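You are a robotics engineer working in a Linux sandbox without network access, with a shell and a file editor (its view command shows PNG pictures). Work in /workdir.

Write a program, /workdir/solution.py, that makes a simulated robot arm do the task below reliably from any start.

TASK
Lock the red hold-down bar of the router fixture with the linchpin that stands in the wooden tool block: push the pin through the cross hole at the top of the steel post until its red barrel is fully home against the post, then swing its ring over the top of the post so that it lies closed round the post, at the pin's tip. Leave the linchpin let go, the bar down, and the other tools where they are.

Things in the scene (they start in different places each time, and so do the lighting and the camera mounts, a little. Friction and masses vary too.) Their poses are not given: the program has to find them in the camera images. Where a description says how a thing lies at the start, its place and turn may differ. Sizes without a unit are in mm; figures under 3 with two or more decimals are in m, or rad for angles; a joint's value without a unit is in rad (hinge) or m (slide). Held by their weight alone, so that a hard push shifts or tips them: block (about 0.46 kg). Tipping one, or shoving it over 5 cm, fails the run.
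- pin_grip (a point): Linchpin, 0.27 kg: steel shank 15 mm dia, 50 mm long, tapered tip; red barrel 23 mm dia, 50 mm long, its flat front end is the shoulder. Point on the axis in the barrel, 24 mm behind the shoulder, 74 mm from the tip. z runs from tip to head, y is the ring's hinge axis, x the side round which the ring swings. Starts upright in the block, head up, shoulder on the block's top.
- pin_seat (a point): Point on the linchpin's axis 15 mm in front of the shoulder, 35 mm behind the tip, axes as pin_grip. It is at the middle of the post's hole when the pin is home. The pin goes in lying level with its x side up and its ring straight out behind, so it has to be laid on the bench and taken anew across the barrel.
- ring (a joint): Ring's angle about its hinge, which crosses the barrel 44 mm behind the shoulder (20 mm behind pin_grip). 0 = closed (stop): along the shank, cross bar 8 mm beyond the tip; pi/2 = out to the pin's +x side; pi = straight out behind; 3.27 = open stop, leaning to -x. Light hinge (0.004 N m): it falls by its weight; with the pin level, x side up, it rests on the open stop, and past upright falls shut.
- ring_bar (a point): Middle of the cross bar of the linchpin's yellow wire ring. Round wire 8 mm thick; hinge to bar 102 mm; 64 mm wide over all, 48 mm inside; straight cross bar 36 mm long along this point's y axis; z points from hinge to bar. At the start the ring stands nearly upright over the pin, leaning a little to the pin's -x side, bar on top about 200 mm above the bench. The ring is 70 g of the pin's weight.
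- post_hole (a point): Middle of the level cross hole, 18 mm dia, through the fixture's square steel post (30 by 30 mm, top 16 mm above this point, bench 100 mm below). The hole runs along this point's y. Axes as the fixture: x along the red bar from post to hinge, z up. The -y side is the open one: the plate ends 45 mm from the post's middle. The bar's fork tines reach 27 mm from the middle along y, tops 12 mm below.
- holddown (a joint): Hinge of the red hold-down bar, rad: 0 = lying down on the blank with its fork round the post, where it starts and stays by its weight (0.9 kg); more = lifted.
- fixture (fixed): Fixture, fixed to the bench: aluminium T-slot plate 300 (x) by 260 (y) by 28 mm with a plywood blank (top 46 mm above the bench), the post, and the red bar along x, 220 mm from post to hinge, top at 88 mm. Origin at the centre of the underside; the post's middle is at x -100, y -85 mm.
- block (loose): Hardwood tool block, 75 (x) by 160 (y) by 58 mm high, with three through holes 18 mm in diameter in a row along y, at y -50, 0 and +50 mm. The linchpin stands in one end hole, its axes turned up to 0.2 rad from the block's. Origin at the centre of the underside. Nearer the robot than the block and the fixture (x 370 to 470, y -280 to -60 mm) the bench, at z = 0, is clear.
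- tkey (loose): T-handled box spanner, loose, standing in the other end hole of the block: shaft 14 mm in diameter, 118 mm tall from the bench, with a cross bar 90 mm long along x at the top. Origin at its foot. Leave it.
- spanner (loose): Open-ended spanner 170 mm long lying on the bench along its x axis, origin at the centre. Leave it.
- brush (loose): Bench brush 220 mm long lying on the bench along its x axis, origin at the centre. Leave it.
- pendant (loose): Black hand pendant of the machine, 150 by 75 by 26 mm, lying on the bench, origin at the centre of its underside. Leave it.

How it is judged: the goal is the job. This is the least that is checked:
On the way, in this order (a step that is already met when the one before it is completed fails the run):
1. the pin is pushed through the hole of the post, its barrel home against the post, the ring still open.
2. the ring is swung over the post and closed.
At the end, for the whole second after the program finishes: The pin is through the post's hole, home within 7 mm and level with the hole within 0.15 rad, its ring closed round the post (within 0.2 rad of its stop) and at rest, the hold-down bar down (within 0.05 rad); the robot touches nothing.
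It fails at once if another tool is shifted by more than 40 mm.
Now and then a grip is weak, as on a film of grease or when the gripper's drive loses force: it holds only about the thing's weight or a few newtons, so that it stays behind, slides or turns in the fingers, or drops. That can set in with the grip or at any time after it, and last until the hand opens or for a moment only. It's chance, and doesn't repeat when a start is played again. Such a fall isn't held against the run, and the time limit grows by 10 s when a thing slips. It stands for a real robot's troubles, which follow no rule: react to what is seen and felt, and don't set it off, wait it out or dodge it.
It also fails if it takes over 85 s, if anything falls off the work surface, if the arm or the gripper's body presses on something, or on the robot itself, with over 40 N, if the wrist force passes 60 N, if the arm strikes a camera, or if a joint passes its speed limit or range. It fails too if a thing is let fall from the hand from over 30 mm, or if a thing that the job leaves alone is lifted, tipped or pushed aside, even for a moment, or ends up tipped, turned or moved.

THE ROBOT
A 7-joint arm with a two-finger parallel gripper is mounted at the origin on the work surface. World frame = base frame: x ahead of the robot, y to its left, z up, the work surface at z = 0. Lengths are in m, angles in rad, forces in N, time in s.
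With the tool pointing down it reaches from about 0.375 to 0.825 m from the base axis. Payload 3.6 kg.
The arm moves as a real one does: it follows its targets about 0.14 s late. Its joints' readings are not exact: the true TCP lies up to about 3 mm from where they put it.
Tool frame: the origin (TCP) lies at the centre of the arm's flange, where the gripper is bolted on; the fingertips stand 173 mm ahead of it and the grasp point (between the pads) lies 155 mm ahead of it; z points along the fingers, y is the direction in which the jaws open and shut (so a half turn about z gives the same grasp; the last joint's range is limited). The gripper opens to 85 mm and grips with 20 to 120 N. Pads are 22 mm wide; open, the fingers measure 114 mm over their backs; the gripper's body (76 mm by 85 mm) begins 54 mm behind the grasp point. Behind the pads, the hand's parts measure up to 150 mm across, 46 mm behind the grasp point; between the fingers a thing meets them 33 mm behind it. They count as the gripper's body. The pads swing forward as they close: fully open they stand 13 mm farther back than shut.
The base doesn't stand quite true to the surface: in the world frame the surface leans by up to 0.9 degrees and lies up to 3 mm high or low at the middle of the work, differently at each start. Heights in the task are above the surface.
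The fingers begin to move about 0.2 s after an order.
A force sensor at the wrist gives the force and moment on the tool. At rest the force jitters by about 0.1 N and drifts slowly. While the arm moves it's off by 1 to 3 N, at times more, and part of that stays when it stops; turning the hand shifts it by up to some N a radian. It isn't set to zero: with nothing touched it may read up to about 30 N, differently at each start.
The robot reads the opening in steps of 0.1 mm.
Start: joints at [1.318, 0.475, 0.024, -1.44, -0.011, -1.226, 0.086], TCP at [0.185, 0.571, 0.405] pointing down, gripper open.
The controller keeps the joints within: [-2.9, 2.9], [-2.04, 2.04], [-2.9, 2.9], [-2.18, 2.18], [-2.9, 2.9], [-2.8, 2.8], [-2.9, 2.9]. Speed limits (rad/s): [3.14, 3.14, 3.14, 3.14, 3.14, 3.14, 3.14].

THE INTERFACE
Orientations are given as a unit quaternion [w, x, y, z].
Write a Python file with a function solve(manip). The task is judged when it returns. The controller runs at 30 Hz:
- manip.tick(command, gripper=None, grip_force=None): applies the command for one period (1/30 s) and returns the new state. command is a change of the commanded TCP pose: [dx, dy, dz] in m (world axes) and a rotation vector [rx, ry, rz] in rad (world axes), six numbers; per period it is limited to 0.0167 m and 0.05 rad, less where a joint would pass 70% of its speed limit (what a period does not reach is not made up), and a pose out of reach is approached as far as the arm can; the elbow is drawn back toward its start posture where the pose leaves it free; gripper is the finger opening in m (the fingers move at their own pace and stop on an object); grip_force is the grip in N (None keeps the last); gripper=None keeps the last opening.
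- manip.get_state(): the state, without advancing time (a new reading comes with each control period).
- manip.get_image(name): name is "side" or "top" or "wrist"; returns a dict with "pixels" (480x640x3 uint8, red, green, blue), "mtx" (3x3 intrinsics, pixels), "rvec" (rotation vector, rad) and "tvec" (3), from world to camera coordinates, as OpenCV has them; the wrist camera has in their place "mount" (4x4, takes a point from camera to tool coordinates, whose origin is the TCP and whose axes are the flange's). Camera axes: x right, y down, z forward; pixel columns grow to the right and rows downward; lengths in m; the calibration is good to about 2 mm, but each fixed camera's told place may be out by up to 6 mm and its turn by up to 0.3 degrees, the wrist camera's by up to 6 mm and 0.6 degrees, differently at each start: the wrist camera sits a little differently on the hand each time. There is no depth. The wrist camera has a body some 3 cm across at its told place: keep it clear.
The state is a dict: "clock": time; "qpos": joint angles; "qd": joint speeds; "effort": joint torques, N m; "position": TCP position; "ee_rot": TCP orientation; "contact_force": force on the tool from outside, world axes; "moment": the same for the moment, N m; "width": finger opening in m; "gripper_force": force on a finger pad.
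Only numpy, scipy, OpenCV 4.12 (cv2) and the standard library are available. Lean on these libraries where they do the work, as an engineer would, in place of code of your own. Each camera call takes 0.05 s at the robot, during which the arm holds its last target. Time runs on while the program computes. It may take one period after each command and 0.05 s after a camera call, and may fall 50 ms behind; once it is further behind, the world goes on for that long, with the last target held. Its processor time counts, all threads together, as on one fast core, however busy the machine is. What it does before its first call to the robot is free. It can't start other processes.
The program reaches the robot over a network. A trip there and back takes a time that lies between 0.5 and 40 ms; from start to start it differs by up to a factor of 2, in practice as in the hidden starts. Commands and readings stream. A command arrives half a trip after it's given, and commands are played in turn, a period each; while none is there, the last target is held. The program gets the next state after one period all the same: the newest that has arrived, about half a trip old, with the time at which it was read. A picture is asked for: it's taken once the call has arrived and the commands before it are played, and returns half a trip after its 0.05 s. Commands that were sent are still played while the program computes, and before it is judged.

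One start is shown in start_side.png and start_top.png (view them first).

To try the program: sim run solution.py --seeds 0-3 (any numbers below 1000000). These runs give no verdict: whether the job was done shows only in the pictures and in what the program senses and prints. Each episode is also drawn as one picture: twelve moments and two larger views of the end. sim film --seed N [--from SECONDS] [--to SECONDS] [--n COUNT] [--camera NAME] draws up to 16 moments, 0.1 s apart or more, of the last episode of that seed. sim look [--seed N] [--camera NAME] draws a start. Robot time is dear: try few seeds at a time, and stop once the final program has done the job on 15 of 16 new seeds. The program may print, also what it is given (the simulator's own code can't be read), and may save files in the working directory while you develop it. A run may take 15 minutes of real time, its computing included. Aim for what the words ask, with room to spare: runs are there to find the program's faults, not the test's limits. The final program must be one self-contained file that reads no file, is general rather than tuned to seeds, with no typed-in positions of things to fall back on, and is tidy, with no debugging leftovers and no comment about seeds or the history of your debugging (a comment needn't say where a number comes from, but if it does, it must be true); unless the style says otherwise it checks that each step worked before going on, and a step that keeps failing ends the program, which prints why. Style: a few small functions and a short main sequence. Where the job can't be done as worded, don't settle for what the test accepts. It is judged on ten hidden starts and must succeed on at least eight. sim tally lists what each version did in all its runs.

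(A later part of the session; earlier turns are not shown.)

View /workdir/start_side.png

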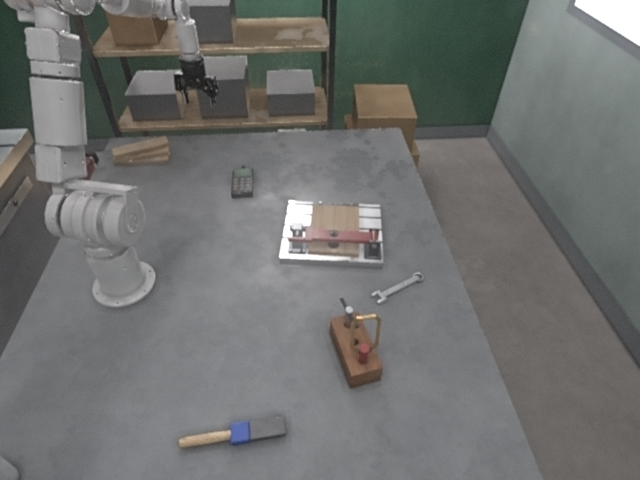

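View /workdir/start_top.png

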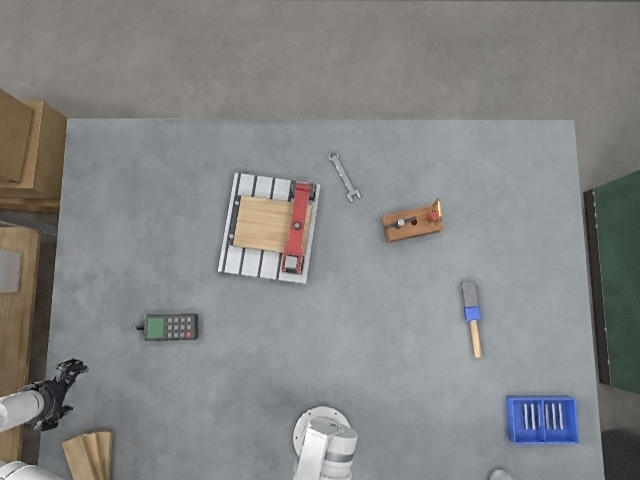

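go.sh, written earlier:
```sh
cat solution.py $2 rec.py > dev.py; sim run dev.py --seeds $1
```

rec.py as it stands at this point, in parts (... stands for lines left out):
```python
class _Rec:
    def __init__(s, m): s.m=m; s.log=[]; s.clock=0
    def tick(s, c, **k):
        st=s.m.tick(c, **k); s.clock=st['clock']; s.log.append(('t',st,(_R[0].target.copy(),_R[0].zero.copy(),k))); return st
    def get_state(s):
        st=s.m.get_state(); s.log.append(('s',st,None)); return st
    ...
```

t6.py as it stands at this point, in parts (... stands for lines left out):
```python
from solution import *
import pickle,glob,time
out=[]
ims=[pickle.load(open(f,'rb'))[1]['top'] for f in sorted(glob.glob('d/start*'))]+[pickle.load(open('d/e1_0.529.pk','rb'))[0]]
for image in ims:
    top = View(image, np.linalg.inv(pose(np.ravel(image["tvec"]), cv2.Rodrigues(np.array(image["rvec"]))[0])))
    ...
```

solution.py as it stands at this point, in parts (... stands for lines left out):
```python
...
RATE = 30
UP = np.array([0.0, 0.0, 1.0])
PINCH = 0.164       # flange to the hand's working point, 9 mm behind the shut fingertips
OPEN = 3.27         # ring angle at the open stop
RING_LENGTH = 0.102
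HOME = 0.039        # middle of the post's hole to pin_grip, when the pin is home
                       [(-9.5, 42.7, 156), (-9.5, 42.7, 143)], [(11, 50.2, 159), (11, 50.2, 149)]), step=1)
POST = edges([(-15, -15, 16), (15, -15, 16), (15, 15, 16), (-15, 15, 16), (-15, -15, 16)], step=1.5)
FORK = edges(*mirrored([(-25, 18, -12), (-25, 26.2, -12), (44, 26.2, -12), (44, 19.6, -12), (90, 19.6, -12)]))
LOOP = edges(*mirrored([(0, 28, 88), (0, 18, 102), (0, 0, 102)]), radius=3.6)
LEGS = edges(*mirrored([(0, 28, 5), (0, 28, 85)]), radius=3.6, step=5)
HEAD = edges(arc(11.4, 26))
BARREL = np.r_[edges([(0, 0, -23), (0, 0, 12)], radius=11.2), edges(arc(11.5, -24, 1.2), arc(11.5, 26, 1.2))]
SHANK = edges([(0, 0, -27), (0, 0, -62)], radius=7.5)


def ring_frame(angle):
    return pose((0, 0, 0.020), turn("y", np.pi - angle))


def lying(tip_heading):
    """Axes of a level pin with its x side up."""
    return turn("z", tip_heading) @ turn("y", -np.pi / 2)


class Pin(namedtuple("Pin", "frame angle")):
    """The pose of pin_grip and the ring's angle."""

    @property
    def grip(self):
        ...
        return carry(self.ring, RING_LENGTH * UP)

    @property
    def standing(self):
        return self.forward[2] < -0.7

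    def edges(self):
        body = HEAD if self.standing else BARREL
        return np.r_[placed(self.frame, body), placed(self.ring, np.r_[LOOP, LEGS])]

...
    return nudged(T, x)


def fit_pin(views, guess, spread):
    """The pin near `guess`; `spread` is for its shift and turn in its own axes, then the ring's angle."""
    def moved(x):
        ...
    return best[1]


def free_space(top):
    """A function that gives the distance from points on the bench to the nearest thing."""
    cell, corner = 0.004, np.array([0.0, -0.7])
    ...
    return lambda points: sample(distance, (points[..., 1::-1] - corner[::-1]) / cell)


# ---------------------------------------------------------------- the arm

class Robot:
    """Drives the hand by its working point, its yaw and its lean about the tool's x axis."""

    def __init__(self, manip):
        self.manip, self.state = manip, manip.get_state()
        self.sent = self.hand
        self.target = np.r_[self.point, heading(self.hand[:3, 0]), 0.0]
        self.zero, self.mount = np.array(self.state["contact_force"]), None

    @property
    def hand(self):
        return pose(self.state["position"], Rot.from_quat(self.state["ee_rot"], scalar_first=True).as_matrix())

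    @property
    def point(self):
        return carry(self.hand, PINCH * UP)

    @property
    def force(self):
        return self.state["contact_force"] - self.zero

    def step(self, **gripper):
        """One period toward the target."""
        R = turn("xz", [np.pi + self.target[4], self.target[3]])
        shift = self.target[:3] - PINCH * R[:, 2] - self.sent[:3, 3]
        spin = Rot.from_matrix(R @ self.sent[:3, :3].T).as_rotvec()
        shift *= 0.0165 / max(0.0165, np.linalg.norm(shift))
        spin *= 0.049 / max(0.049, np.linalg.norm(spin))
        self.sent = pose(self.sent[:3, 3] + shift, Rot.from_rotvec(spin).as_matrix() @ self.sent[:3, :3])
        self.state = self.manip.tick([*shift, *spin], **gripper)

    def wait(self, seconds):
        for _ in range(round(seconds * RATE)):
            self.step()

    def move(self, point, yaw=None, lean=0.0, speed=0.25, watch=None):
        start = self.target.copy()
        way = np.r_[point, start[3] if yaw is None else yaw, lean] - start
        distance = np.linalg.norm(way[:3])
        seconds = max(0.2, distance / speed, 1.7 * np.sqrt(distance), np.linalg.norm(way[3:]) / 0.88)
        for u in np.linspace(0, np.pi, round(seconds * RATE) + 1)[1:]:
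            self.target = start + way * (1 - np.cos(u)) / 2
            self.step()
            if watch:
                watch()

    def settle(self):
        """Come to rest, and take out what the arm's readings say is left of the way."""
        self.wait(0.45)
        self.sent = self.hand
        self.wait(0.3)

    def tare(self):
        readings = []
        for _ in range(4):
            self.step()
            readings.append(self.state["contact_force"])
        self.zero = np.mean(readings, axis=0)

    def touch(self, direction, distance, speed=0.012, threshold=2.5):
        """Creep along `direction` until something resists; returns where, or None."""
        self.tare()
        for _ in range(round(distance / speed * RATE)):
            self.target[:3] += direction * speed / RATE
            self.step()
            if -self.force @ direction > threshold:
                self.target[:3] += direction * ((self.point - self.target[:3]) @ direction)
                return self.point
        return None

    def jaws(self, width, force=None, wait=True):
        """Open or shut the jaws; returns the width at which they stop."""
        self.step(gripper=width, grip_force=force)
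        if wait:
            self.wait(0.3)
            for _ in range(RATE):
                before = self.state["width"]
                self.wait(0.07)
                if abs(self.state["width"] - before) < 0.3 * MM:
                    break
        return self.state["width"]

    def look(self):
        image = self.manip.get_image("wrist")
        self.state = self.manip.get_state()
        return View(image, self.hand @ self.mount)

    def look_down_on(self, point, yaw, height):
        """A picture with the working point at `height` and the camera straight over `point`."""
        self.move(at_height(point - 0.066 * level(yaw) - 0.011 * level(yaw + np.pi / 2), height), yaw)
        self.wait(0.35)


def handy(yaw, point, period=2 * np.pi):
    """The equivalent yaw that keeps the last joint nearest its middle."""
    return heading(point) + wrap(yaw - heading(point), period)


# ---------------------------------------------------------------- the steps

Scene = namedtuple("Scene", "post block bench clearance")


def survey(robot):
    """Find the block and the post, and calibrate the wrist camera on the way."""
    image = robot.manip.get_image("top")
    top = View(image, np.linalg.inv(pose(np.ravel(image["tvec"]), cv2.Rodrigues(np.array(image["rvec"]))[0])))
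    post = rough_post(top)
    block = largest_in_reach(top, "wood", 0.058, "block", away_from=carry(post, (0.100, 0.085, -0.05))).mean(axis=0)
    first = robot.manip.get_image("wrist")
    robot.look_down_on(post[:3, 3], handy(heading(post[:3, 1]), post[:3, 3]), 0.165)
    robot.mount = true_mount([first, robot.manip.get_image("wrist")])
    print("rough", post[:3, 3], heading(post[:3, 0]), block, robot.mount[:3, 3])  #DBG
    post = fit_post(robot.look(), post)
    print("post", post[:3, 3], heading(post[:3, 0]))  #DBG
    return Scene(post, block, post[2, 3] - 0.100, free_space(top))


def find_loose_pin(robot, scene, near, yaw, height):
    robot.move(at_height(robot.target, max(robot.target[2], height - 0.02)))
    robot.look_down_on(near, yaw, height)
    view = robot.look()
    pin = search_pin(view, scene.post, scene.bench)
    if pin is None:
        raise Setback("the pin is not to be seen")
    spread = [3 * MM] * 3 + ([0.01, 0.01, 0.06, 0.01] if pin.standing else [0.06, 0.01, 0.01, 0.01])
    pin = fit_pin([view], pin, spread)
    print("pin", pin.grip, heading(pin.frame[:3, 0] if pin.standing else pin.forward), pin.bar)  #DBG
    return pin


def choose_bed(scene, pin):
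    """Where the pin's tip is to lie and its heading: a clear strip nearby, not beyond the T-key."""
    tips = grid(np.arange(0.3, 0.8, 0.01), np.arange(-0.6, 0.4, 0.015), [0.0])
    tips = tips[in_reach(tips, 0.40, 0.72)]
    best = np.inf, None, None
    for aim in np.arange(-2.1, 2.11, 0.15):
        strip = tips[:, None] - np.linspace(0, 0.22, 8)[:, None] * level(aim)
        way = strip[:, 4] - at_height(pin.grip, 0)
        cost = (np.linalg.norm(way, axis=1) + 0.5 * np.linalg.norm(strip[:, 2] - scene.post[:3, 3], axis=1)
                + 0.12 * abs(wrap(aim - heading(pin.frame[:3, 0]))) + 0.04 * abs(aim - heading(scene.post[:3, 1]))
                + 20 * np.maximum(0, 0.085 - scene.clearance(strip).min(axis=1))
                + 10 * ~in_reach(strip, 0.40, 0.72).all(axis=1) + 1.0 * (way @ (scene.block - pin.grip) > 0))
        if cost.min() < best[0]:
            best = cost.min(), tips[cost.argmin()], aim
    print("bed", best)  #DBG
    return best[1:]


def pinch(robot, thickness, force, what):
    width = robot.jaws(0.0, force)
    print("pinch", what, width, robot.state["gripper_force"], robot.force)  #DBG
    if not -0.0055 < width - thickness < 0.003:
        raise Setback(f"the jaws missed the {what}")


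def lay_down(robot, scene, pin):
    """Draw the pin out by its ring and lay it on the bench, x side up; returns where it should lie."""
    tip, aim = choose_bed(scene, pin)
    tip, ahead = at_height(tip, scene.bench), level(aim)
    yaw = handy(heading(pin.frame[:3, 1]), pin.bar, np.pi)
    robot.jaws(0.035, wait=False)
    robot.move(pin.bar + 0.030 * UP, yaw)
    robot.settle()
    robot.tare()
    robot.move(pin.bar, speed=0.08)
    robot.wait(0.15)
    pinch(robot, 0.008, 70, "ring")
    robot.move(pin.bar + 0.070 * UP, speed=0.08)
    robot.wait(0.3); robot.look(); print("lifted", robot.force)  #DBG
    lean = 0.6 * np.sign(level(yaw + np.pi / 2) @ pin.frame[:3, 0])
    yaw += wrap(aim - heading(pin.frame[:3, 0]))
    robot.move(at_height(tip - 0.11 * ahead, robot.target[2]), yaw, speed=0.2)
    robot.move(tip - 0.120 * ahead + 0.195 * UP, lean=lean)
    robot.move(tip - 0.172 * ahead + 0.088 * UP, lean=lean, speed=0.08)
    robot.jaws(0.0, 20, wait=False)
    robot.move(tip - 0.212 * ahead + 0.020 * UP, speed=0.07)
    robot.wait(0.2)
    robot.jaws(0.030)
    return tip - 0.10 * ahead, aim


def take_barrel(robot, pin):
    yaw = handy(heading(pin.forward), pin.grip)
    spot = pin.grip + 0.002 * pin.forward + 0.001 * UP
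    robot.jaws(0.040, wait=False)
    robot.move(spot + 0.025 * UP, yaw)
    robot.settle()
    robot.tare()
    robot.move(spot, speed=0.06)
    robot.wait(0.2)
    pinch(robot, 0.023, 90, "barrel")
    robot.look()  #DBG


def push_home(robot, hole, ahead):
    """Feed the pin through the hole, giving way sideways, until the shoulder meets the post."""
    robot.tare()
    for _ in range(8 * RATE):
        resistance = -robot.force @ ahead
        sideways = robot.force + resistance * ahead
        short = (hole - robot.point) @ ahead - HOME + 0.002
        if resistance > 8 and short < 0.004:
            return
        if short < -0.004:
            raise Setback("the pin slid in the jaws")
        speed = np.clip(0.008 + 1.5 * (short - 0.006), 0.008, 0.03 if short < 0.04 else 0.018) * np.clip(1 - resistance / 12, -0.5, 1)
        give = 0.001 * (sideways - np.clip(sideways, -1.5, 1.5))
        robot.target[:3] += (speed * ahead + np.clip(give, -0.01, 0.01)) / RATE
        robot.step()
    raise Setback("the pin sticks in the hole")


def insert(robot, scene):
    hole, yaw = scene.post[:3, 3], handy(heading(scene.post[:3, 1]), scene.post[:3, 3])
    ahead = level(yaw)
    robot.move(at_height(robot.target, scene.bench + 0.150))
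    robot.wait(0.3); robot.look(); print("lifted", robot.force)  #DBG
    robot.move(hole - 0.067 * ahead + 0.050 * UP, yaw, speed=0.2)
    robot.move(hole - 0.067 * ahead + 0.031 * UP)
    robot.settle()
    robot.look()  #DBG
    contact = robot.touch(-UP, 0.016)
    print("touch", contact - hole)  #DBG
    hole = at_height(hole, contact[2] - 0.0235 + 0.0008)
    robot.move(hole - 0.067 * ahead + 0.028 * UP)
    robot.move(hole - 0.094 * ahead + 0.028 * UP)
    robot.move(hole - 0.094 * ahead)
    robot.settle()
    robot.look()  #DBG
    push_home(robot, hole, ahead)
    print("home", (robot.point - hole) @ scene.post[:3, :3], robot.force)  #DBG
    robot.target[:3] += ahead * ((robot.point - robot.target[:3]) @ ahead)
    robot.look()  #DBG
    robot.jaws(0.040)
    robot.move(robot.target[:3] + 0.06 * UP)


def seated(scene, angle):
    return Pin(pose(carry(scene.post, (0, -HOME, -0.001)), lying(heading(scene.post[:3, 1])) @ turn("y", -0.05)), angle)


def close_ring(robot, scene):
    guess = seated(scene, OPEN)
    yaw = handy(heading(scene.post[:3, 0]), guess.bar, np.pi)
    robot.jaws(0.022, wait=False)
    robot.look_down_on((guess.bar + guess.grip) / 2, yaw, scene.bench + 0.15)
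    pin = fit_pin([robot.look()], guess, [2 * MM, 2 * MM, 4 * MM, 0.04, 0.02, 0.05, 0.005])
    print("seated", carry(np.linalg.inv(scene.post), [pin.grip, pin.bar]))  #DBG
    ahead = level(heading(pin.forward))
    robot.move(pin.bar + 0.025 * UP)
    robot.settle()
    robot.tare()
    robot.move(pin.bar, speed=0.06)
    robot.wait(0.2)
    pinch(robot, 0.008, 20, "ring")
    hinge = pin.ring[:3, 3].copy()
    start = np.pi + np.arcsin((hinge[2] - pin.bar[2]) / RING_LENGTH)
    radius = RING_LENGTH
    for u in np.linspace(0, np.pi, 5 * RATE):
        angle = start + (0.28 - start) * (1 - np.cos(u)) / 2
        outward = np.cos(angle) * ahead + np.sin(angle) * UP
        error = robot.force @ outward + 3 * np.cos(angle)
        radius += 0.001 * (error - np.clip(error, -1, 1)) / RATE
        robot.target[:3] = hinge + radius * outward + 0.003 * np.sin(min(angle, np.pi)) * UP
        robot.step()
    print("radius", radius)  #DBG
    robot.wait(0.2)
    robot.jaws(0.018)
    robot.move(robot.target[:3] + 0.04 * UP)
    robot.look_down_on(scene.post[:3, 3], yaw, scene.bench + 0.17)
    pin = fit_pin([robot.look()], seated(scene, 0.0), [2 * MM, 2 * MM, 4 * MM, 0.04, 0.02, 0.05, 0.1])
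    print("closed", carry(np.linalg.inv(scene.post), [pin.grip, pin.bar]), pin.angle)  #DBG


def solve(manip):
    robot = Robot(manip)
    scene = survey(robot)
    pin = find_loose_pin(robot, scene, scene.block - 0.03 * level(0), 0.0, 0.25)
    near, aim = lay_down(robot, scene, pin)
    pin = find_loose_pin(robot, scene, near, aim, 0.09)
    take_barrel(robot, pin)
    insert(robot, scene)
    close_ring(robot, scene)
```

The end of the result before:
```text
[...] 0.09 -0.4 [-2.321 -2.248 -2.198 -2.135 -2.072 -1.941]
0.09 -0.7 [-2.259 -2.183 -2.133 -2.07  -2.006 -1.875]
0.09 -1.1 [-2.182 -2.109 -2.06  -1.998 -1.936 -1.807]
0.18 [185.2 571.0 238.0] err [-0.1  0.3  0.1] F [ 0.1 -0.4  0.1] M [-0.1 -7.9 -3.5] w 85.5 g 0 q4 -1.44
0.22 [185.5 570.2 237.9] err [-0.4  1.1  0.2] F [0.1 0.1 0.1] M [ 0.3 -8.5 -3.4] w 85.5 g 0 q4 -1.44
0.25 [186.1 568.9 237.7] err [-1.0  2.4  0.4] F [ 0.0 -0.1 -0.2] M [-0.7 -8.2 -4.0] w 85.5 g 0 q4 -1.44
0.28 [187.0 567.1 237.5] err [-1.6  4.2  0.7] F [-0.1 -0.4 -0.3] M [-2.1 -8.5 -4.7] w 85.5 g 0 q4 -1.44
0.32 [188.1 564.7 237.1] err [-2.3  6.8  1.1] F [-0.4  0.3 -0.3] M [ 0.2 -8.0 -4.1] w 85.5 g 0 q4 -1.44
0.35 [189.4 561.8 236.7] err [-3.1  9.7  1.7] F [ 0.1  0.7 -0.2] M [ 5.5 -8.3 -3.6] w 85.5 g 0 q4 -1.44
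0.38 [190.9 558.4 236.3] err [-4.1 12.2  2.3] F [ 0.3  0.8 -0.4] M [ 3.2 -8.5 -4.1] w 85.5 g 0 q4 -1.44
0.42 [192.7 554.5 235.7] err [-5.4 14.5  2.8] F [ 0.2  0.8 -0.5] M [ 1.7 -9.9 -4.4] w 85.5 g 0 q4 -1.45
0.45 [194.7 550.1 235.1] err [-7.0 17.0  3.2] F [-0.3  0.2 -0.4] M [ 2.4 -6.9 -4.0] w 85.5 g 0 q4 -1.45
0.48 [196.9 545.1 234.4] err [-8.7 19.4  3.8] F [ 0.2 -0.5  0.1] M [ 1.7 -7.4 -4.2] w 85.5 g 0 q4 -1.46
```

```bash
cd /workdir; python3 - <<'E'
s=open('solution.py').read()
s=s.replace('''LOOP = edges(*mirrored([(0, 28, 88), (0, 18, 102), (0, 0, 102)]), radius=3.6)
LEGS = edges(*mirrored([(0, 28, 5), (0, 28, 85)]), radius=3.6, step=5)
HEAD = edges(arc(11.4, 26))
BARREL = np.r_[edges([(0, 0, -23), (0, 0, 12)], radius=11.2), edges(arc(11.5, -24, 1.2), arc(11.5, 26, 1.2))]
SHANK = edges([(0, 0, -27), (0, 0, -62)], radius=7.5)
''','''LOOP = edges(*mirrored([(0, 28, 91), (0, 18, 102), (0, 0, 102)]), radius=3.7, step=3)
LEGS = edges(*mirrored([(0, 18, 4), (0, 28, 14), (0, 28, 88)]), radius=3.7, step=5)
HEAD = edges(arc(11.4, 26))
BARREL = np.r_[edges([(0, 0, -17), (0, 0, 12)], radius=10.9), edges(arc(11.5, -20, 1), arc(11.5, 26, 1))]
''')
s=s.replace('''class Pin(namedtuple("Pin", "frame angle")):
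    """The pose of pin_grip and the ring's angle."""
''','''class Pin(namedtuple("Pin", "place frame angle")):
    """Where the pin is ("block", "bench" or "post"), the pose of pin_grip and the ring's angle."""
''')
s=s.replace('''    @property
    def standing(self):
        return self.forward[2] < -0.7

''','''    @property
    def closed(self):
        return self.angle < np.pi / 2

''').replace('HEAD if self.standing else','HEAD if self.place == "block" else')
s=s.replace('''def lying(tip_heading):
    """Axes of a level pin with its x side up."""
    return turn("z", tip_heading) @ turn("y", -np.pi / 2)
''','''def lying(aim, droop=0.0):
    """Axes of a pin with its x side up, its tip toward the heading `aim`, its head low by `droop`."""
    return turn("z", aim) @ turn("y", -np.pi / 2 - droop)
''')
a=s.index("def fit_pin("); b=s.index("def free_space(")
s=s[:a]+'''def fit_pin(view, guess):
    """The pin near `guess`, laid on the edges of its barrel and ring."""
    turns = {"block": [0.01, 0.01, 0.06, 0.01], "bench": [0.06, 0.01, 0.01, 0.01], "post": [0.04, 0.02, 0.05, 0.005]}
    spread = [2 * MM, 3 * MM, 3 * MM] + turns[guess.place]
    if guess.closed:
        spread[-1] = 0.1

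    def moved(x):
        return Pin(guess.place, nudged(guess.frame, x), guess.angle + x[6])

    x, share = fit_edges(lambda x: moved(x).edges(), spread, [view], (8, 5, 3, 2), tinted=True)
    print("  fit_pin", guess.place, round(share, 2), x)  #DBG
    if share < 0.45:
        raise Setback("the pin does not lie as it seemed to")
    return moved(x)


def search_pin(view, scene):
    """The pin, in whichever of its resting poses best covers the view's red and yellow; or None."""
    yaws, span = np.arange(0, 2 * np.pi, 0.08), np.arange(-9, 10, 3) * MM
    ways = [("post", angle, lying(heading(scene.post[:3, 1]) + np.array([-0.05, 0, 0.05]), 0.05),
             carry(scene.post, grid(span[2:-2], np.arange(-0.075, -0.035, 0.002), [-0.002]))) for angle in (OPEN, 0.0)]
    for patch in view.patches("red", scene.bench + 0.104)[:4]:
        if np.linalg.norm(patch.mean(axis=0) - scene.block) < 0.1:
            ways.append(("block", OPEN, turn("z", yaws), patch.mean(axis=0) + grid(span, span, [-0.022])))
    for patch in view.patches("red", scene.bench + 0.015)[:4]:
        if np.ptp(patch, axis=0).max() < 0.08:
            ways += [("bench", angle, lying(yaws), patch.mean(axis=0) + grid(span, span, [-0.0035]))
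                     for angle in (np.pi + 0.07, 0.0)]
    yellow, red = soft(view.colour("yellow"), 1.5), soft(view.colour("red"), 1.5)
    best = 0.65, None
    for place, angle, turns, shifts in ways:
        if place == "block":
            barrel, wire = HEAD[::3, :3] * [0.7, 0.7, 1], LOOP[::2, :3]
        else:
            barrel, wire = grid([0.008], [0], np.linspace(-0.016, 0.022, 5)), np.r_[LOOP[::4, :3], LEGS[::4, :3]]
        score, T = best_place(view, [(red, barrel), (yellow, carry(ring_frame(angle), wire))], turns, shifts)
        if score > 0.5: print("  search", place, round(angle, 1), score)  #DBG
        if score > best[0]:
            best = score, Pin(place, T, angle)
    return best[1]


def barrel_ends(view, hand):
    """Where the red of a barrel between the jaws begins and ends, along the tool's x axis."""
    along = np.arange(-0.045, 0.0451, 0.00025)
    lines = carry(hand, grid([-0.004, 0, 0.004], along, [PINCH - 0.011])[:, [1, 0, 2]]).reshape(3, -1, 3)
    gaps = along[sample(soft(view.colour("red"), 1), view.project(lines)).max(axis=0) < 0.5]
    return np.array([gaps[gaps <= 0].max(initial=along[0]), gaps[gaps >= 0].min(initial=along[-1])])


'''+s[b:]
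s=s[:s.index("# ---------------------------------------------------------------- the arm")]
s+='''# ---------------------------------------------------------------- the arm

def handy(yaw, point, period=2 * np.pi):
    """The equivalent yaw that keeps the last joint nearest its middle."""
    return heading(point) + wrap(yaw - heading(point), period)


def tilt_to_reach(point, yaw):
    """Lean and pitch, each enough by itself, that keep the wrist outside the arm's inner reach."""
    short = max(0.0, 0.427 - 2.1 * point[2] ** 2 - np.hypot(*point[:2]))
    share = np.array([np.sin(yaw - heading(point)), -np.cos(yaw - heading(point))])
    return np.minimum(short / WRIST, 0.3) * share / np.maximum(share ** 2, 0.5)


class Robot:
    """Drives the hand by its working point, its yaw, its lean (about tool x) and pitch (about tool y)."""

    def __init__(self, manip):
        self.manip, self.state = manip, manip.get_state()
        self.sent = self.hand
        self.goal, self.angles = self.point, np.array([heading(self.hand[:3, 0]), 0.0, 0.0])
        self.zero, self.mount = np.array(self.state["contact_force"]), None
        self.held = None    # width of the thing in the jaws

    @property
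    def hand(self):
        return pose(self.state["position"], Rot.from_quat(self.state["ee_rot"], scalar_first=True).as_matrix())

    @property
    def point(self):
        return carry(self.hand, PINCH * UP)

    @property
    def force(self):
        return self.state["contact_force"] - self.zero

    def step(self, **gripper):
        """One period toward the goal."""
        yaw, lean, pitch = self.angles
        R = turn("yxz", [pitch, np.pi + lean, yaw])
        shift = self.goal - PINCH * R[:, 2] - self.sent[:3, 3]
        spin = Rot.from_matrix(R @ self.sent[:3, :3].T).as_rotvec()
        shift *= 0.0165 / max(0.0165, np.linalg.norm(shift))
        spin *= 0.049 / max(0.049, np.linalg.norm(spin))
        self.sent = pose(self.sent[:3, 3] + shift, Rot.from_rotvec(spin).as_matrix() @ self.sent[:3, :3])
        self.state = self.manip.tick([*shift, *spin], **gripper)
        if self.held and self.state["width"] < self.held - 0.003:
            self.held = None
            raise Setback("the pin slipped out of the jaws")

    def wait(self, seconds):
        for _ in range(round(seconds * RATE)):
            self.step()

    def move(self, point, yaw=None, lean=0.0, pitch=0.0, speed=0.25, limit=25):
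        """Go smoothly, swinging round the base; stops if more than `limit` newtons resist."""
        def polar(p):
            return np.array([np.hypot(*p[:2]), heading(p), p[2]])

        start = np.r_[polar(self.goal), self.angles]
        way = np.r_[polar(point), self.angles[0] if yaw is None else yaw, lean, pitch] - start
        distance = np.linalg.norm(point - self.goal)
        seconds = max(0.2, distance / speed, 1.8 * np.sqrt(distance), np.linalg.norm(way[3:]) / 0.88)
        for u in np.linspace(0, np.pi, round(seconds * RATE) + 1)[1:]:
            now = start + way * (1 - np.cos(u)) / 2
            self.goal, self.angles = now[0] * level(now[1]) + now[2] * UP, now[3:]
            self.step()
            if np.linalg.norm(self.force) > limit and self.force @ (point - self.point) < 0:
                self.goal = self.point
                raise Setback("something is in the way")

    def shift(self, by, **how):
        self.move(self.goal + by, *self.angles, **how)

    def rise_to(self, z):
        if z > self.goal[2]:
            self.shift((z - self.goal[2]) * UP)

    def settle(self):
        """Come to rest, make up what the arm has not reached, and zero the force."""
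        self.wait(0.5)
        if np.linalg.norm(self.point - self.goal) > 0.002:
            self.wait(0.4)
            if np.linalg.norm(self.point - self.goal) > 0.0015:
                print("resync", self.point - self.goal)  #DBG
                self.sent = self.hand
                self.wait(0.4)
        readings = []
        for _ in range(4):
            self.step()
            readings.append(self.state["contact_force"])
        self.zero = np.mean(readings, axis=0)

    def touch_down(self, distance, speed):
        """Creep down until something resists; returns the height of that, or None."""
        for _ in range(round(distance / speed * RATE)):
            self.goal = self.goal - UP * speed / RATE
            self.step()
            if self.force[2] > 2.0:
                self.goal = at_height(self.goal, self.point[2])
                return self.goal[2]
        return None

    def open(self, width, wait=True):
        self.held = None
        self.step(gripper=width)
        self.wait(0.45 if wait else 0)

    def pinch(self, thickness, force):
        """Shut the jaws on something; under load they read a few mm less than its thickness."""
        self.step(gripper=0.0, grip_force=force)
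        self.wait(0.6)
        print("pinch", self.state["width"], self.state["gripper_force"], self.force)  #DBG
        if not -0.005 < self.state["width"] - thickness < 0.003:
            raise Setback("the jaws missed the pin")
        self.held = self.state["width"]

    def look(self):
        image = self.manip.get_image("wrist")
        self.state = self.manip.get_state()
        return View(image, self.hand @ self.mount)

    def hover(self, point, yaw, height):
        """Put the camera over `point`, with the working point at `height`."""
        spot = at_height(point - 0.066 * level(yaw) - 0.011 * level(yaw + np.pi / 2), height)
        self.move(spot, yaw, *tilt_to_reach(spot, yaw))
        self.wait(0.35)


# ---------------------------------------------------------------- finding things

Scene = namedtuple("Scene", "post block bench clearance")


def survey(robot):
    """Find the block and the post, and calibrate the wrist camera on the way."""
    image = robot.manip.get_image("top")
    top = View(image, np.linalg.inv(pose(np.ravel(image["tvec"]), cv2.Rodrigues(np.array(image["rvec"]))[0])))
    post = rough_post(top)
    block = largest_in_reach(top, "wood", 0.058, "block", away_from=carry(post, (0.100, 0.085, -0.05))).mean(axis=0)
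    first = robot.manip.get_image("wrist")
    robot.hover(post[:3, 3], handy(heading(post[:3, 1]), post[:3, 3]), 0.165)
    robot.wait(0.5)
    robot.mount = true_mount([first, robot.manip.get_image("wrist")])
    post = fit_post(robot.look(), post)
    robot.sent = robot.hand
    print("post", post[:3, 3], heading(post[:3, 0]), "block", block, "mount", robot.mount[:3, 3])  #DBG
    return Scene(post, block, post[2, 3] - 0.100, free_space(top))


def hunt(robot, scene, places):
    """Look from high up over each place in turn until the pin shows."""
    for place in places:
        robot.rise_to(HIGH)
        robot.hover(place + 0.03 * level(heading(place)), heading(place), HIGH)
        pin = search_pin(robot.look(), scene)
        if pin:
            return pin
    raise Setback("the pin is not to be seen")


def grasp_yaw(pin):
    """Jaws across the barrel with the camera over the tip on the bench, else across the ring's bar."""
    if pin.place == "bench":
        return handy(heading(pin.forward), pin.grip)
    return handy(heading(pin.frame[:3, 1]), pin.bar, np.pi)


def inspect(robot, scene, expected):
    """Measure the pin from close by, with the hand turned as it will grasp."""
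    height = scene.bench + {"block": 0.25, "bench": 0.10, "post": 0.15}[expected.place]
    middle = (expected.grip + expected.bar) / 2 + 0.03 * expected.frame[:3, 0]
    robot.rise_to(height)
    if np.linalg.norm((middle - robot.goal)[:2]) > 0.08 and robot.goal[2] > height + 0.05:
        robot.hover(middle, grasp_yaw(expected), robot.goal[2])
    robot.hover(middle, grasp_yaw(expected), height)
    view = robot.look()
    pin = search_pin(view, scene)
    if pin is None:
        raise Setback("the pin is not where it was left")
    pin = fit_pin(view, pin)
    print("pin", pin.place, pin.grip, heading(pin.frame[:3, 0] if pin.place == "block" else pin.forward), round(pin.angle, 2), carry(np.linalg.inv(scene.post), pin.grip))  #DBG
    return pin


def choose_bed(scene, start, aim_now):
    """A pin lying on a clear strip of the bench that is near `start` and not beyond the block."""
    tips = grid(np.arange(0.3, 0.8, 0.01), np.arange(-0.6, 0.4, 0.015), [scene.bench])
    tips = tips[in_reach(tips, 0.40, 0.72)]
    way = (tips - start)[:, :2]
    past_block = abs(wrap(np.arctan2(way[:, 1], way[:, 0]) - heading(scene.block - start))) < 1.1
    best = np.inf, None
    for aim in np.arange(-2.1, 2.11, 0.15):
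        strip = tips[:, None] - np.linspace(0, 0.22, 8)[:, None] * level(aim)
        cost = (np.linalg.norm(way, axis=1) + 0.5 * np.linalg.norm(strip[:, 2] - scene.post[:3, 3], axis=1)
                + 0.12 * abs(wrap(aim - aim_now)) + 0.04 * abs(aim - heading(scene.post[:3, 1]))
                + 20 * np.maximum(0, 0.085 - scene.clearance(strip).min(axis=1))
                + 10 * (past_block | ~in_reach(strip[:, 2:], 0.425, 0.72).all(axis=1)))
        if cost.min() < best[0]:
            grip = tips[cost.argmin()] - 0.074 * level(aim) + 0.0115 * UP
            best = cost.min(), Pin("bench", pose(grip, lying(aim)), np.pi + 0.07)
    print("bed", round(best[0], 2), best[1].grip, heading(best[1].forward))  #DBG
    return best[1]


# ---------------------------------------------------------------- the steps

def take(robot, spot, yaw, opening, thickness, force, pitch=0.0):
    """Come down on `spot` from above and shut the jaws on it."""
    robot.open(opening, wait=False)
    robot.move(spot + 0.028 * UP, yaw, pitch=pitch)
    robot.settle()
    robot.shift(-0.028 * UP, speed=0.06, limit=8)
    robot.wait(0.1)
    robot.pinch(thickness, force)


def lay_down(robot, scene, pin):
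    """Draw the pin out by its ring, stand its tip on the bench and let it down with its x side up."""
    side = heading(pin.frame[:3, 0])
    bed = choose_bed(scene, pin.grip, side)
    ahead, yaw = bed.forward, grasp_yaw(pin)
    tip = at_height(bed.grip + 0.074 * ahead, scene.bench)
    lean = 0.6 * np.sign(np.sin(side - yaw))
    take(robot, pin.bar, yaw, 0.035, 0.008, 60)
    robot.shift(0.070 * UP, speed=0.08)
    robot.move(at_height(tip, robot.goal[2]), yaw + wrap(heading(ahead) - side), speed=0.2)
    robot.move(tip + 0.215 * UP)
    robot.move(tip - 0.125 * ahead + 0.165 * UP, lean=lean, speed=0.12)
    robot.move(tip - 0.185 * ahead + 0.088 * UP, lean=lean, speed=0.09)
    robot.move(tip - 0.220 * ahead + 0.022 * UP, speed=0.07)
    robot.wait(0.2)
    robot.open(0.030)
    return bed._replace(frame=nudged(bed.frame, (0, 0, 0.024, 0, 0, 0)))


def feed(robot, seat, ahead, until):
    """Push the pin along the hole, giving way sideways, until the hand is `until` short of `seat`.

    Returns True if the shoulder has met the post by then."""
    for _ in range(6 * RATE):
        resistance = -robot.force @ ahead
        sideways = robot.force + resistance * ahead
        short = (seat - robot.point) @ ahead
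        if short < until or (resistance > 7 and short < 0.004):
            return short >= until
        speed = np.clip(1.5 * short, 0.008, 0.03 if short < 0.04 else 0.018) * np.clip(1 - resistance / 12, -0.5, 1)
        give = np.clip(0.002 * (sideways - np.clip(sideways, -1.5, 1.5)), -0.01, 0.01)
        if resistance > 4 and 0.008 < short < 0.016:
            give = give + 0.004 * UP    # the shoulder has caught on the fork's tine
        robot.goal = robot.goal + (speed * ahead + give) / RATE
        robot.angles[1] = tilt_to_reach(robot.goal, robot.angles[0])[0]
        robot.step()
    raise Setback("the pin sticks in the hole")


def push_home(robot, scene, seat):
    """Push until the shoulder bears on the post, ease off and let go."""
    ahead = scene.post[:3, 1]
    met = feed(robot, seat, ahead, -0.005)
    print("home", met, (robot.point - seat) @ scene.post[:3, :3], robot.force)  #DBG
    for _ in range(RATE):
        if -robot.force @ ahead < 3:
            break
        robot.goal = robot.goal - 0.012 * ahead / RATE
        robot.step()
    robot.open(0.040)
    return Pin("post", pose(seat, lying(heading(ahead), 0.05)), OPEN)


def insert(robot, scene, pin):
    """Take the lying pin across its barrel, feel for the post's top, and push the pin through the hole."""
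    take(robot, pin.grip + 0.001 * UP, grasp_yaw(pin), 0.040, 0.023, 90)
    grasped = barrel_ends(robot.look(), robot.hand)

    def check_grip(slack):
        moved = barrel_ends(robot.look(), robot.hand) - grasped
        print("grip", grasped, moved, robot.state["gripper_force"])  #DBG
        if abs(moved).max() > slack:
            raise Setback("the pin has moved in the jaws")

    def go(back, up, **how):
        spot = seat - back * ahead + up * UP
        robot.move(spot, yaw, tilt_to_reach(spot, yaw)[0], **how)

    ahead, seat = scene.post[:3, 1], carry(scene.post, (0, -HOME, 0))
    yaw = handy(heading(ahead), seat)
    robot.shift(0.015 * UP)
    robot.wait(0.3)
    check_grip(0.002)
    robot.rise_to(seat[2] + 0.050)
    go(0.030, 0.050, speed=0.2)
    check_grip(0.002)
    go(0.030, 0.031)
    robot.settle()
    contact = robot.touch_down(0.017, 0.012)
    if contact is None:
        raise Setback("the shank does not meet the post's top")
    print("touch", contact - seat[2] - 0.0235)  #DBG
    seat = at_height(seat, contact - 0.0225)
    go(0.030, 0.028)
    go(0.055, 0.028)
    go(0.055, 0.0, speed=0.06, limit=8)
    robot.settle()
    check_grip(0.002)
    feed(robot, seat, ahead, 0.036)
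    check_grip(0.005)
    return push_home(robot, scene, seat)


def push_again(robot, scene, pin):
    """Take the barrel of a pin that is part way in, and push it home."""
    take(robot, pin.grip, handy(heading(pin.forward), pin.grip), 0.040, 0.023, 90)
    return push_home(robot, scene, robot.goal + shortfall(scene, pin) * scene.post[:3, 1])


def shortfall(scene, pin):
    """How far the barrel stands off the post."""
    return (scene.post[:3, 3] - pin.grip) @ scene.post[:3, 1] - HOME


def close_ring(robot, pin):
    """Carry the ring's bar over the post, pressing the pin lightly home, and let go just above the tip."""
    yaw, hinge, ahead = grasp_yaw(pin), pin.ring[:3, 3], level(heading(pin.forward))
    take(robot, pin.bar, yaw, 0.022, 0.008, 20, pitch=tilt_to_reach(pin.bar, yaw)[1])
    start = np.pi + np.arcsin((hinge[2] - pin.bar[2]) / RING_LENGTH)
    radius = RING_LENGTH
    for u in np.linspace(0, np.pi, round(4.5 * RATE)):
        angle = start + (0.26 - start) * (1 - np.cos(u)) / 2
        outward = np.cos(angle) * ahead + np.sin(angle) * UP
        excess = robot.force @ outward + 2.5 * np.cos(angle)
        radius += 0.0015 * (excess - np.clip(excess, -1, 1)) / RATE
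        robot.goal = hinge + radius * outward + 0.002 * np.sin(min(angle, np.pi)) * UP
        robot.step()
    print("radius", radius, robot.force)  #DBG
    robot.wait(0.25)
    robot.open(0.018)
    return pin._replace(angle=0.0)


def put_down(robot, scene):
    """Lay a pin that is held by its barrel back on the bench."""
    ahead = level(robot.angles[0])
    if robot.goal[2] > scene.bench + 0.04:
        if np.linalg.norm(robot.goal - scene.post[:3, 3]) < 0.1 and robot.goal[2] < scene.post[2, 3] + 0.01:
            robot.shift(-ahead * (0.096 - (scene.post[:3, 3] - robot.goal) @ ahead), speed=0.05)
        robot.rise_to(scene.bench + 0.17)
        bed = choose_bed(scene, robot.goal, robot.angles[0])
        robot.move(at_height(bed.grip, robot.goal[2]), grasp_yaw(bed))
    robot.settle()
    robot.touch_down(robot.goal[2] - scene.bench - 0.006, 0.05)
    robot.wait(0.2)


def work(robot, scene):
    """Look where the pin is and do the step that follows from that, until the bar is locked."""
    expected, places, setbacks = None, [scene.block], 0
    for _ in range(14):
        try:
            pin = inspect(robot, scene, expected or hunt(robot, scene, places))
            if pin.place == "block":
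                expected = lay_down(robot, scene, pin)
            elif pin.place == "bench":
                if pin.closed:
                    return "the pin lies on the bench with its ring shut"
                expected = insert(robot, scene, pin)
            elif shortfall(scene, pin) > 0.004:
                if pin.closed:
                    return "the ring is shut but the pin is not home"
                expected = push_again(robot, scene, pin)
            elif pin.angle > 0.15:
                expected = close_ring(robot, pin)
            else:
                return None
        except Setback as why:
            print("Setback:", why)
            setbacks += 1
            if setbacks > 4:
                return str(why)
            if robot.held and robot.held > 0.012:
                put_down(robot, scene)
            robot.open(0.030)
            expected, places = None, [robot.point, scene.block, scene.post[:3, 3]]
    return "the steps do not get any further"


def solve(manip):
    robot = Robot(manip)
    trouble = work(robot, survey(robot))
    print("Stopped: " + trouble if trouble else "The pin is home and its ring is closed.")
'''
s=s.replace("OPEN = 3.27 ","WRIST = 0.308       # working point to the wrist's centre\nHIGH = 0.25         # height of the working point that clears everything\nOPEN = 3.27 ")
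open('solution.py','w').write(s)
r=open('rec.py').read().replace("_R[0].target.copy()","np.r_[_R[0].goal,_R[0].angles]")
open('rec.py','w').write(r)
E
cat > t6.py <<'E'
import solution
from solution import *
import pickle,glob,time
solution.print=lambda *a:None
out=[]
ims=[pickle.load(open(f,'rb'))[1]['top'] for f in sorted(glob.glob('d/start*'))]+[pickle.load(open('d/e1_0.529.pk','rb'))[0]]+[pickle.load(open(f,'rb')) for f in glob.glob('d/top_*')]
for image in ims:
    top = View(image, np.linalg.inv(pose(np.ravel(image["tvec"]), cv2.Rodrigues(np.array(image["rvec"]))[0])))
    post=rough_post(top); block=largest_in_reach(top, "wood", 0.058, "block", away_from=carry(post, (0.100, 0.085, -0.05))).mean(axis=0); cl=free_space(top)
    im=image['pixels'][...,::-1].copy()
    for sg in(1,-1):
      for a0 in (-1.57,1.57):
        bed=choose_bed(Scene(post,block,0,cl),block+[0,sg*.05,0],a0); tip=bed.grip+.074*bed.forward
        print(cl(np.array([tip-bed.forward*d for d in np.linspace(0,.22,9)])[None]).min(),end=' ')
        a,b=top.project(np.array([tip,tip-.22*bed.forward])).astype(int); cv2.arrowedLine(im,b,a,(255,0,0) if sg>0 else (0,0,255),1)
    out.append(cv2.resize(im[110:370,170:530],None,fx=1.7,fy=1.7))
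cv2.imwrite('m.png',np.vstack([np.hstack(out[i:i+3]) for i in (0,3,6)]))
E
python3 t6.py; bash go.sh 12,22,1
```

View /workdir/m.png

```text
0.08561194 0.084823675 0.08790699 0.08578703 0.0855752 0.09108102 0.088750206 0.08689149 0.0861659 0.088375 0.08999167 0.08415799 0.0799878 0.08108897 0.08177036 0.08678062 0.08781184 0.08724439 0.08639537 0.092511825 0.09012501 0.08600001 0.09016783 0.09016783 0.08504704 0.0871504 0.069636256 0.059131797 0.07899633 0.077378504 0.07899633 0.08591881 0.08993799 0.08490079 0.08621727 0.08689149 seed 12: ran (48.14 s, 0.45 s of it while the program computed)
  peaks (forces smoothed over 0.04 s; joint_speed as a share of its limit): {'wrist_N': 30.12, 'joint_speed': 0.43}
  printed:
      2.6 post [0.353  0.2737 0.0976] -0.22441395247057921 block [ 0.4621 -0.1645  0.058 ] mount [ 0.0656 -0.0113  0.0348]
      5.8   search block 3.3 0.7791345
      5.8   search bench 0.0 0.5212296
      6.7   search block 3.3 0.99926156
      6.7   fit_pin block 0.75 [ 0.0006 -0.0003  0.0006  0.0031 -0.0031  0.0033  0.0041]
      6.7 pin block [ 0.449  -0.2175  0.0803] -1.8799095716096235 3.27 [ 0.203  -0.4576 -0.0174]
      6.7 bed 0.66 [ 0.5674 -0.3213  0.0091] -1.95
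      9.3 pinch 0.005535 59.48699176311493 [0.3648 0.6724 8.1603]
     18.3   search bench 3.2 0.80167663
     18.3   search bench 0.0 0.6195874
     18.3   fit_pin bench 0.59 [-0.0008  0.0004 -0.0008  0.0149 -0.0063 -0.0002  0.0034]
     18.3 pin bench [ 0.5749 -0.2965  0.0083] -1.9482977072910561 3.21 [ 0.3433 -0.5066 -0.0893]
     20.9 pinch 0.02025 87.8995496139396 [ 2.2609 -0.8361 28.706 ]
     21.6 grip [-0.0252  0.0215] [0.0003 0.    ] 88.16019773483276
     26.0 grip [-0.0252  0.0215] [0. 0.] 88.10166120529175
     28.5 touch -0.0031966673513097246
     30.1 grip [-0.0252  0.0215] [0. 0.] 88.21976780891418
     31.4 grip [-0.0252  0.0215] [0. 0.] 88.22076559066772
     33.9 home True [ 0.0001 -0.0013 -0.0005] [-2.6562 -6.9217  0.3247]
     37.6   search post 3.3 0.96955776
     37.6   search post 0.0 0.5002777
     37.6   search bench 3.2 0.54564446
     37.6   fit_pin post 0.99 [-0.0008  0.0007 -0.0015 -0.0112 -0.0086 -0.0026  0.0006]
     37.6 pin post [0.3459 0.2328 0.0949] 1.3351027617996543 3.27 [ 0.0023 -0.0415 -0.0027]
     40.2 pinch 0.0068850000000000005 23.193478882312775 [-0.2924  0.8521  0.3805]
     44.7 radius 0.10459804243378623 [-2.4628 -5.4075 -0.4695]
     46.6   search post 3.3 0.5012989
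     46.6   search post 0.0 0.88034225
     46.6   search bench 3.2 0.68535316
     46.6   search bench 0.0 0.6018561
     46.6   search bench 3.2 0.5151372
     46.6   search bench 0.0 0.53024805
     46.6   fit_pin post 0.93 [ 0.0003 -0.0015 -0.0005  0.0031  0.0099 -0.0135 -0.0657]
     46.6 pin post [0.3483 0.2333 0.0959] 1.399508754547513 -0.07 [ 0.0044 -0.0405 -0.0017]
     46.6 The pin is home and its ring is closed.
    log 1d48e9 end 46.6
seed 22: ran (50.44 s, 0.38 s of it while the program computed)
  peaks (forces smoothed over 0.04 s; joint_speed as a share of its limit): {'wrist_N': 9.01, 'joint_speed': 0.56}
  printed:
      3.9 post [ 0.4826 -0.0196  0.0984] 0.11358060782548292 block [ 0.5644 -0.3274  0.058 ] mount [ 0.0697 -0.0121  0.0292]
      7.5   search block 3.3 0.62007874
      7.5 Setback: the pin is not to be seen
      8.8   search block 3.3 0.7424164
      8.8   search bench 0.0 0.5081122
     10.1   search block 3.3 0.8826456
     10.1   fit_pin block 0.74 [-0.005   0.0011 -0.0021 -0.0011  0.0188 -0.0506 -0.0226]
     10.1 pin block [ 0.5847 -0.3789  0.0783] -1.453776405616042 3.25 [ 0.0607 -0.3686 -0.0201]
     10.1 bed 0.75 [ 0.4432 -0.336   0.0099] -1.2000000000000006
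     12.7 pinch 0.0054 59.31970238685608 [-0.1174 -0.236   2.1659]
     21.2   search bench 3.2 0.8930309
     21.2   search bench 0.0 0.6873798
     21.2   fit_pin bench 0.72 [ 0.0005  0.0018  0.0001  0.0339  0.0007  0.0003 -0.0008]
     21.2 pin bench [ 0.432  -0.3154  0.0103] -1.2092639459494963 3.21 [-0.0839 -0.2882 -0.088 ]
     23.9 pinch 0.020115 88.09932589530945 [-0.3264 -0.2171 -2.3052]
     24.5 grip [-0.0255  0.0195] [0. 0.] 88.18036794662476
     28.6 grip [-0.0255  0.0195] [-0.001   0.0003] 88.133465051651
     31.0 touch -0.0027265313559548324
     32.6 grip [-0.0255  0.0195] [-0.001   0.0003] 88.32145571708679
     33.9 grip [-0.0255  0.0195] [-0.001   0.0003] 88.32189202308655
     36.2 home True [ 0.0001 -0.0003  0.0004] [-0.1908 -7.5606 -1.1044]
     40.0   search post 3.3 0.99803996
     40.0   search post 0.0 0.5008947
     40.0   fit_pin post 0.98 [ 0.0002 -0.0042  0.0002 -0.0474 -0.0051 -0.0038  0.0001]
     40.0 pin post [ 0.4887 -0.0621  0.0966] 1.6868712232443366 3.27 [ 0.0012 -0.043  -0.0018]
     42.5 pinch 0.00675 23.30316960811615 [ 0.3341 -0.0364  1.8858]
     47.0 radius 0.10591638480787895 [ 0.9546 -3.6745 -0.1278]
     48.9   search post 3.3 0.5086156
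     48.9   search post 0.0 0.94913435
     48.9   search bench 3.2 0.7353422
     48.9   search bench 0.0 0.65206933
     48.9   fit_pin post 0.95 [ 0.0005  0.001  -0.0015  0.0075  0.0151  0.0467 -0.0451]
     48.9 pin post [ 0.4864 -0.0609  0.097 ] 1.641548423159833 -0.05 [-0.0009 -0.0415 -0.0014]
     48.9 The pin is home and its ring is closed.
    log a5fc33 end 48.9
seed 1: ran (26.83 s, 0.33 s of it while the program computed)
  peaks (forces smoothed over 0.04 s; joint_speed as a share of its limit): {'wrist_N': 1.79, 'joint_speed': 0.38}
  printed:
      3.3 post [0.4227 0.1214 0.1001] 0.3180843048275781 block [ 0.4623 -0.246   0.058 ] mount [ 0.0698 -0.0073  0.0321]
      7.0   search bench 3.2 0.51903486
      7.0   search bench 0.0 0.52496856
      7.0 Setback: the pin is not to be seen
      9.1   search bench 3.2 0.5255841
      9.1   search bench 0.0 0.525656
     10.9 Setback: the pin is not to be seen
     13.9   search bench 3.2 0.5233066
     13.9   search bench 0.0 0.52625763
     15.7 Setback: the pin is not to be seen
     18.7   search bench 3.2 0.5207203
     18.7   search bench 0.0 0.5243966
     20.6 Setback: the pin is not to be seen
     23.6   search bench 3.2 0.51786166
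     23.6   search bench 0.0 0.52192724
     25.4 Setback: the pin is not to be seen
     25.4 Stopped: the pin is not to be seen
    log 7f1f40 end 25.4
seed 1 drawn, picture: /workdir/pics/film_16_1.png
seed 12 drawn, picture: /workdir/pics/film_16_12.png
seed 22 drawn, picture: /workdir/pics/film_16_22.png
3 run
```

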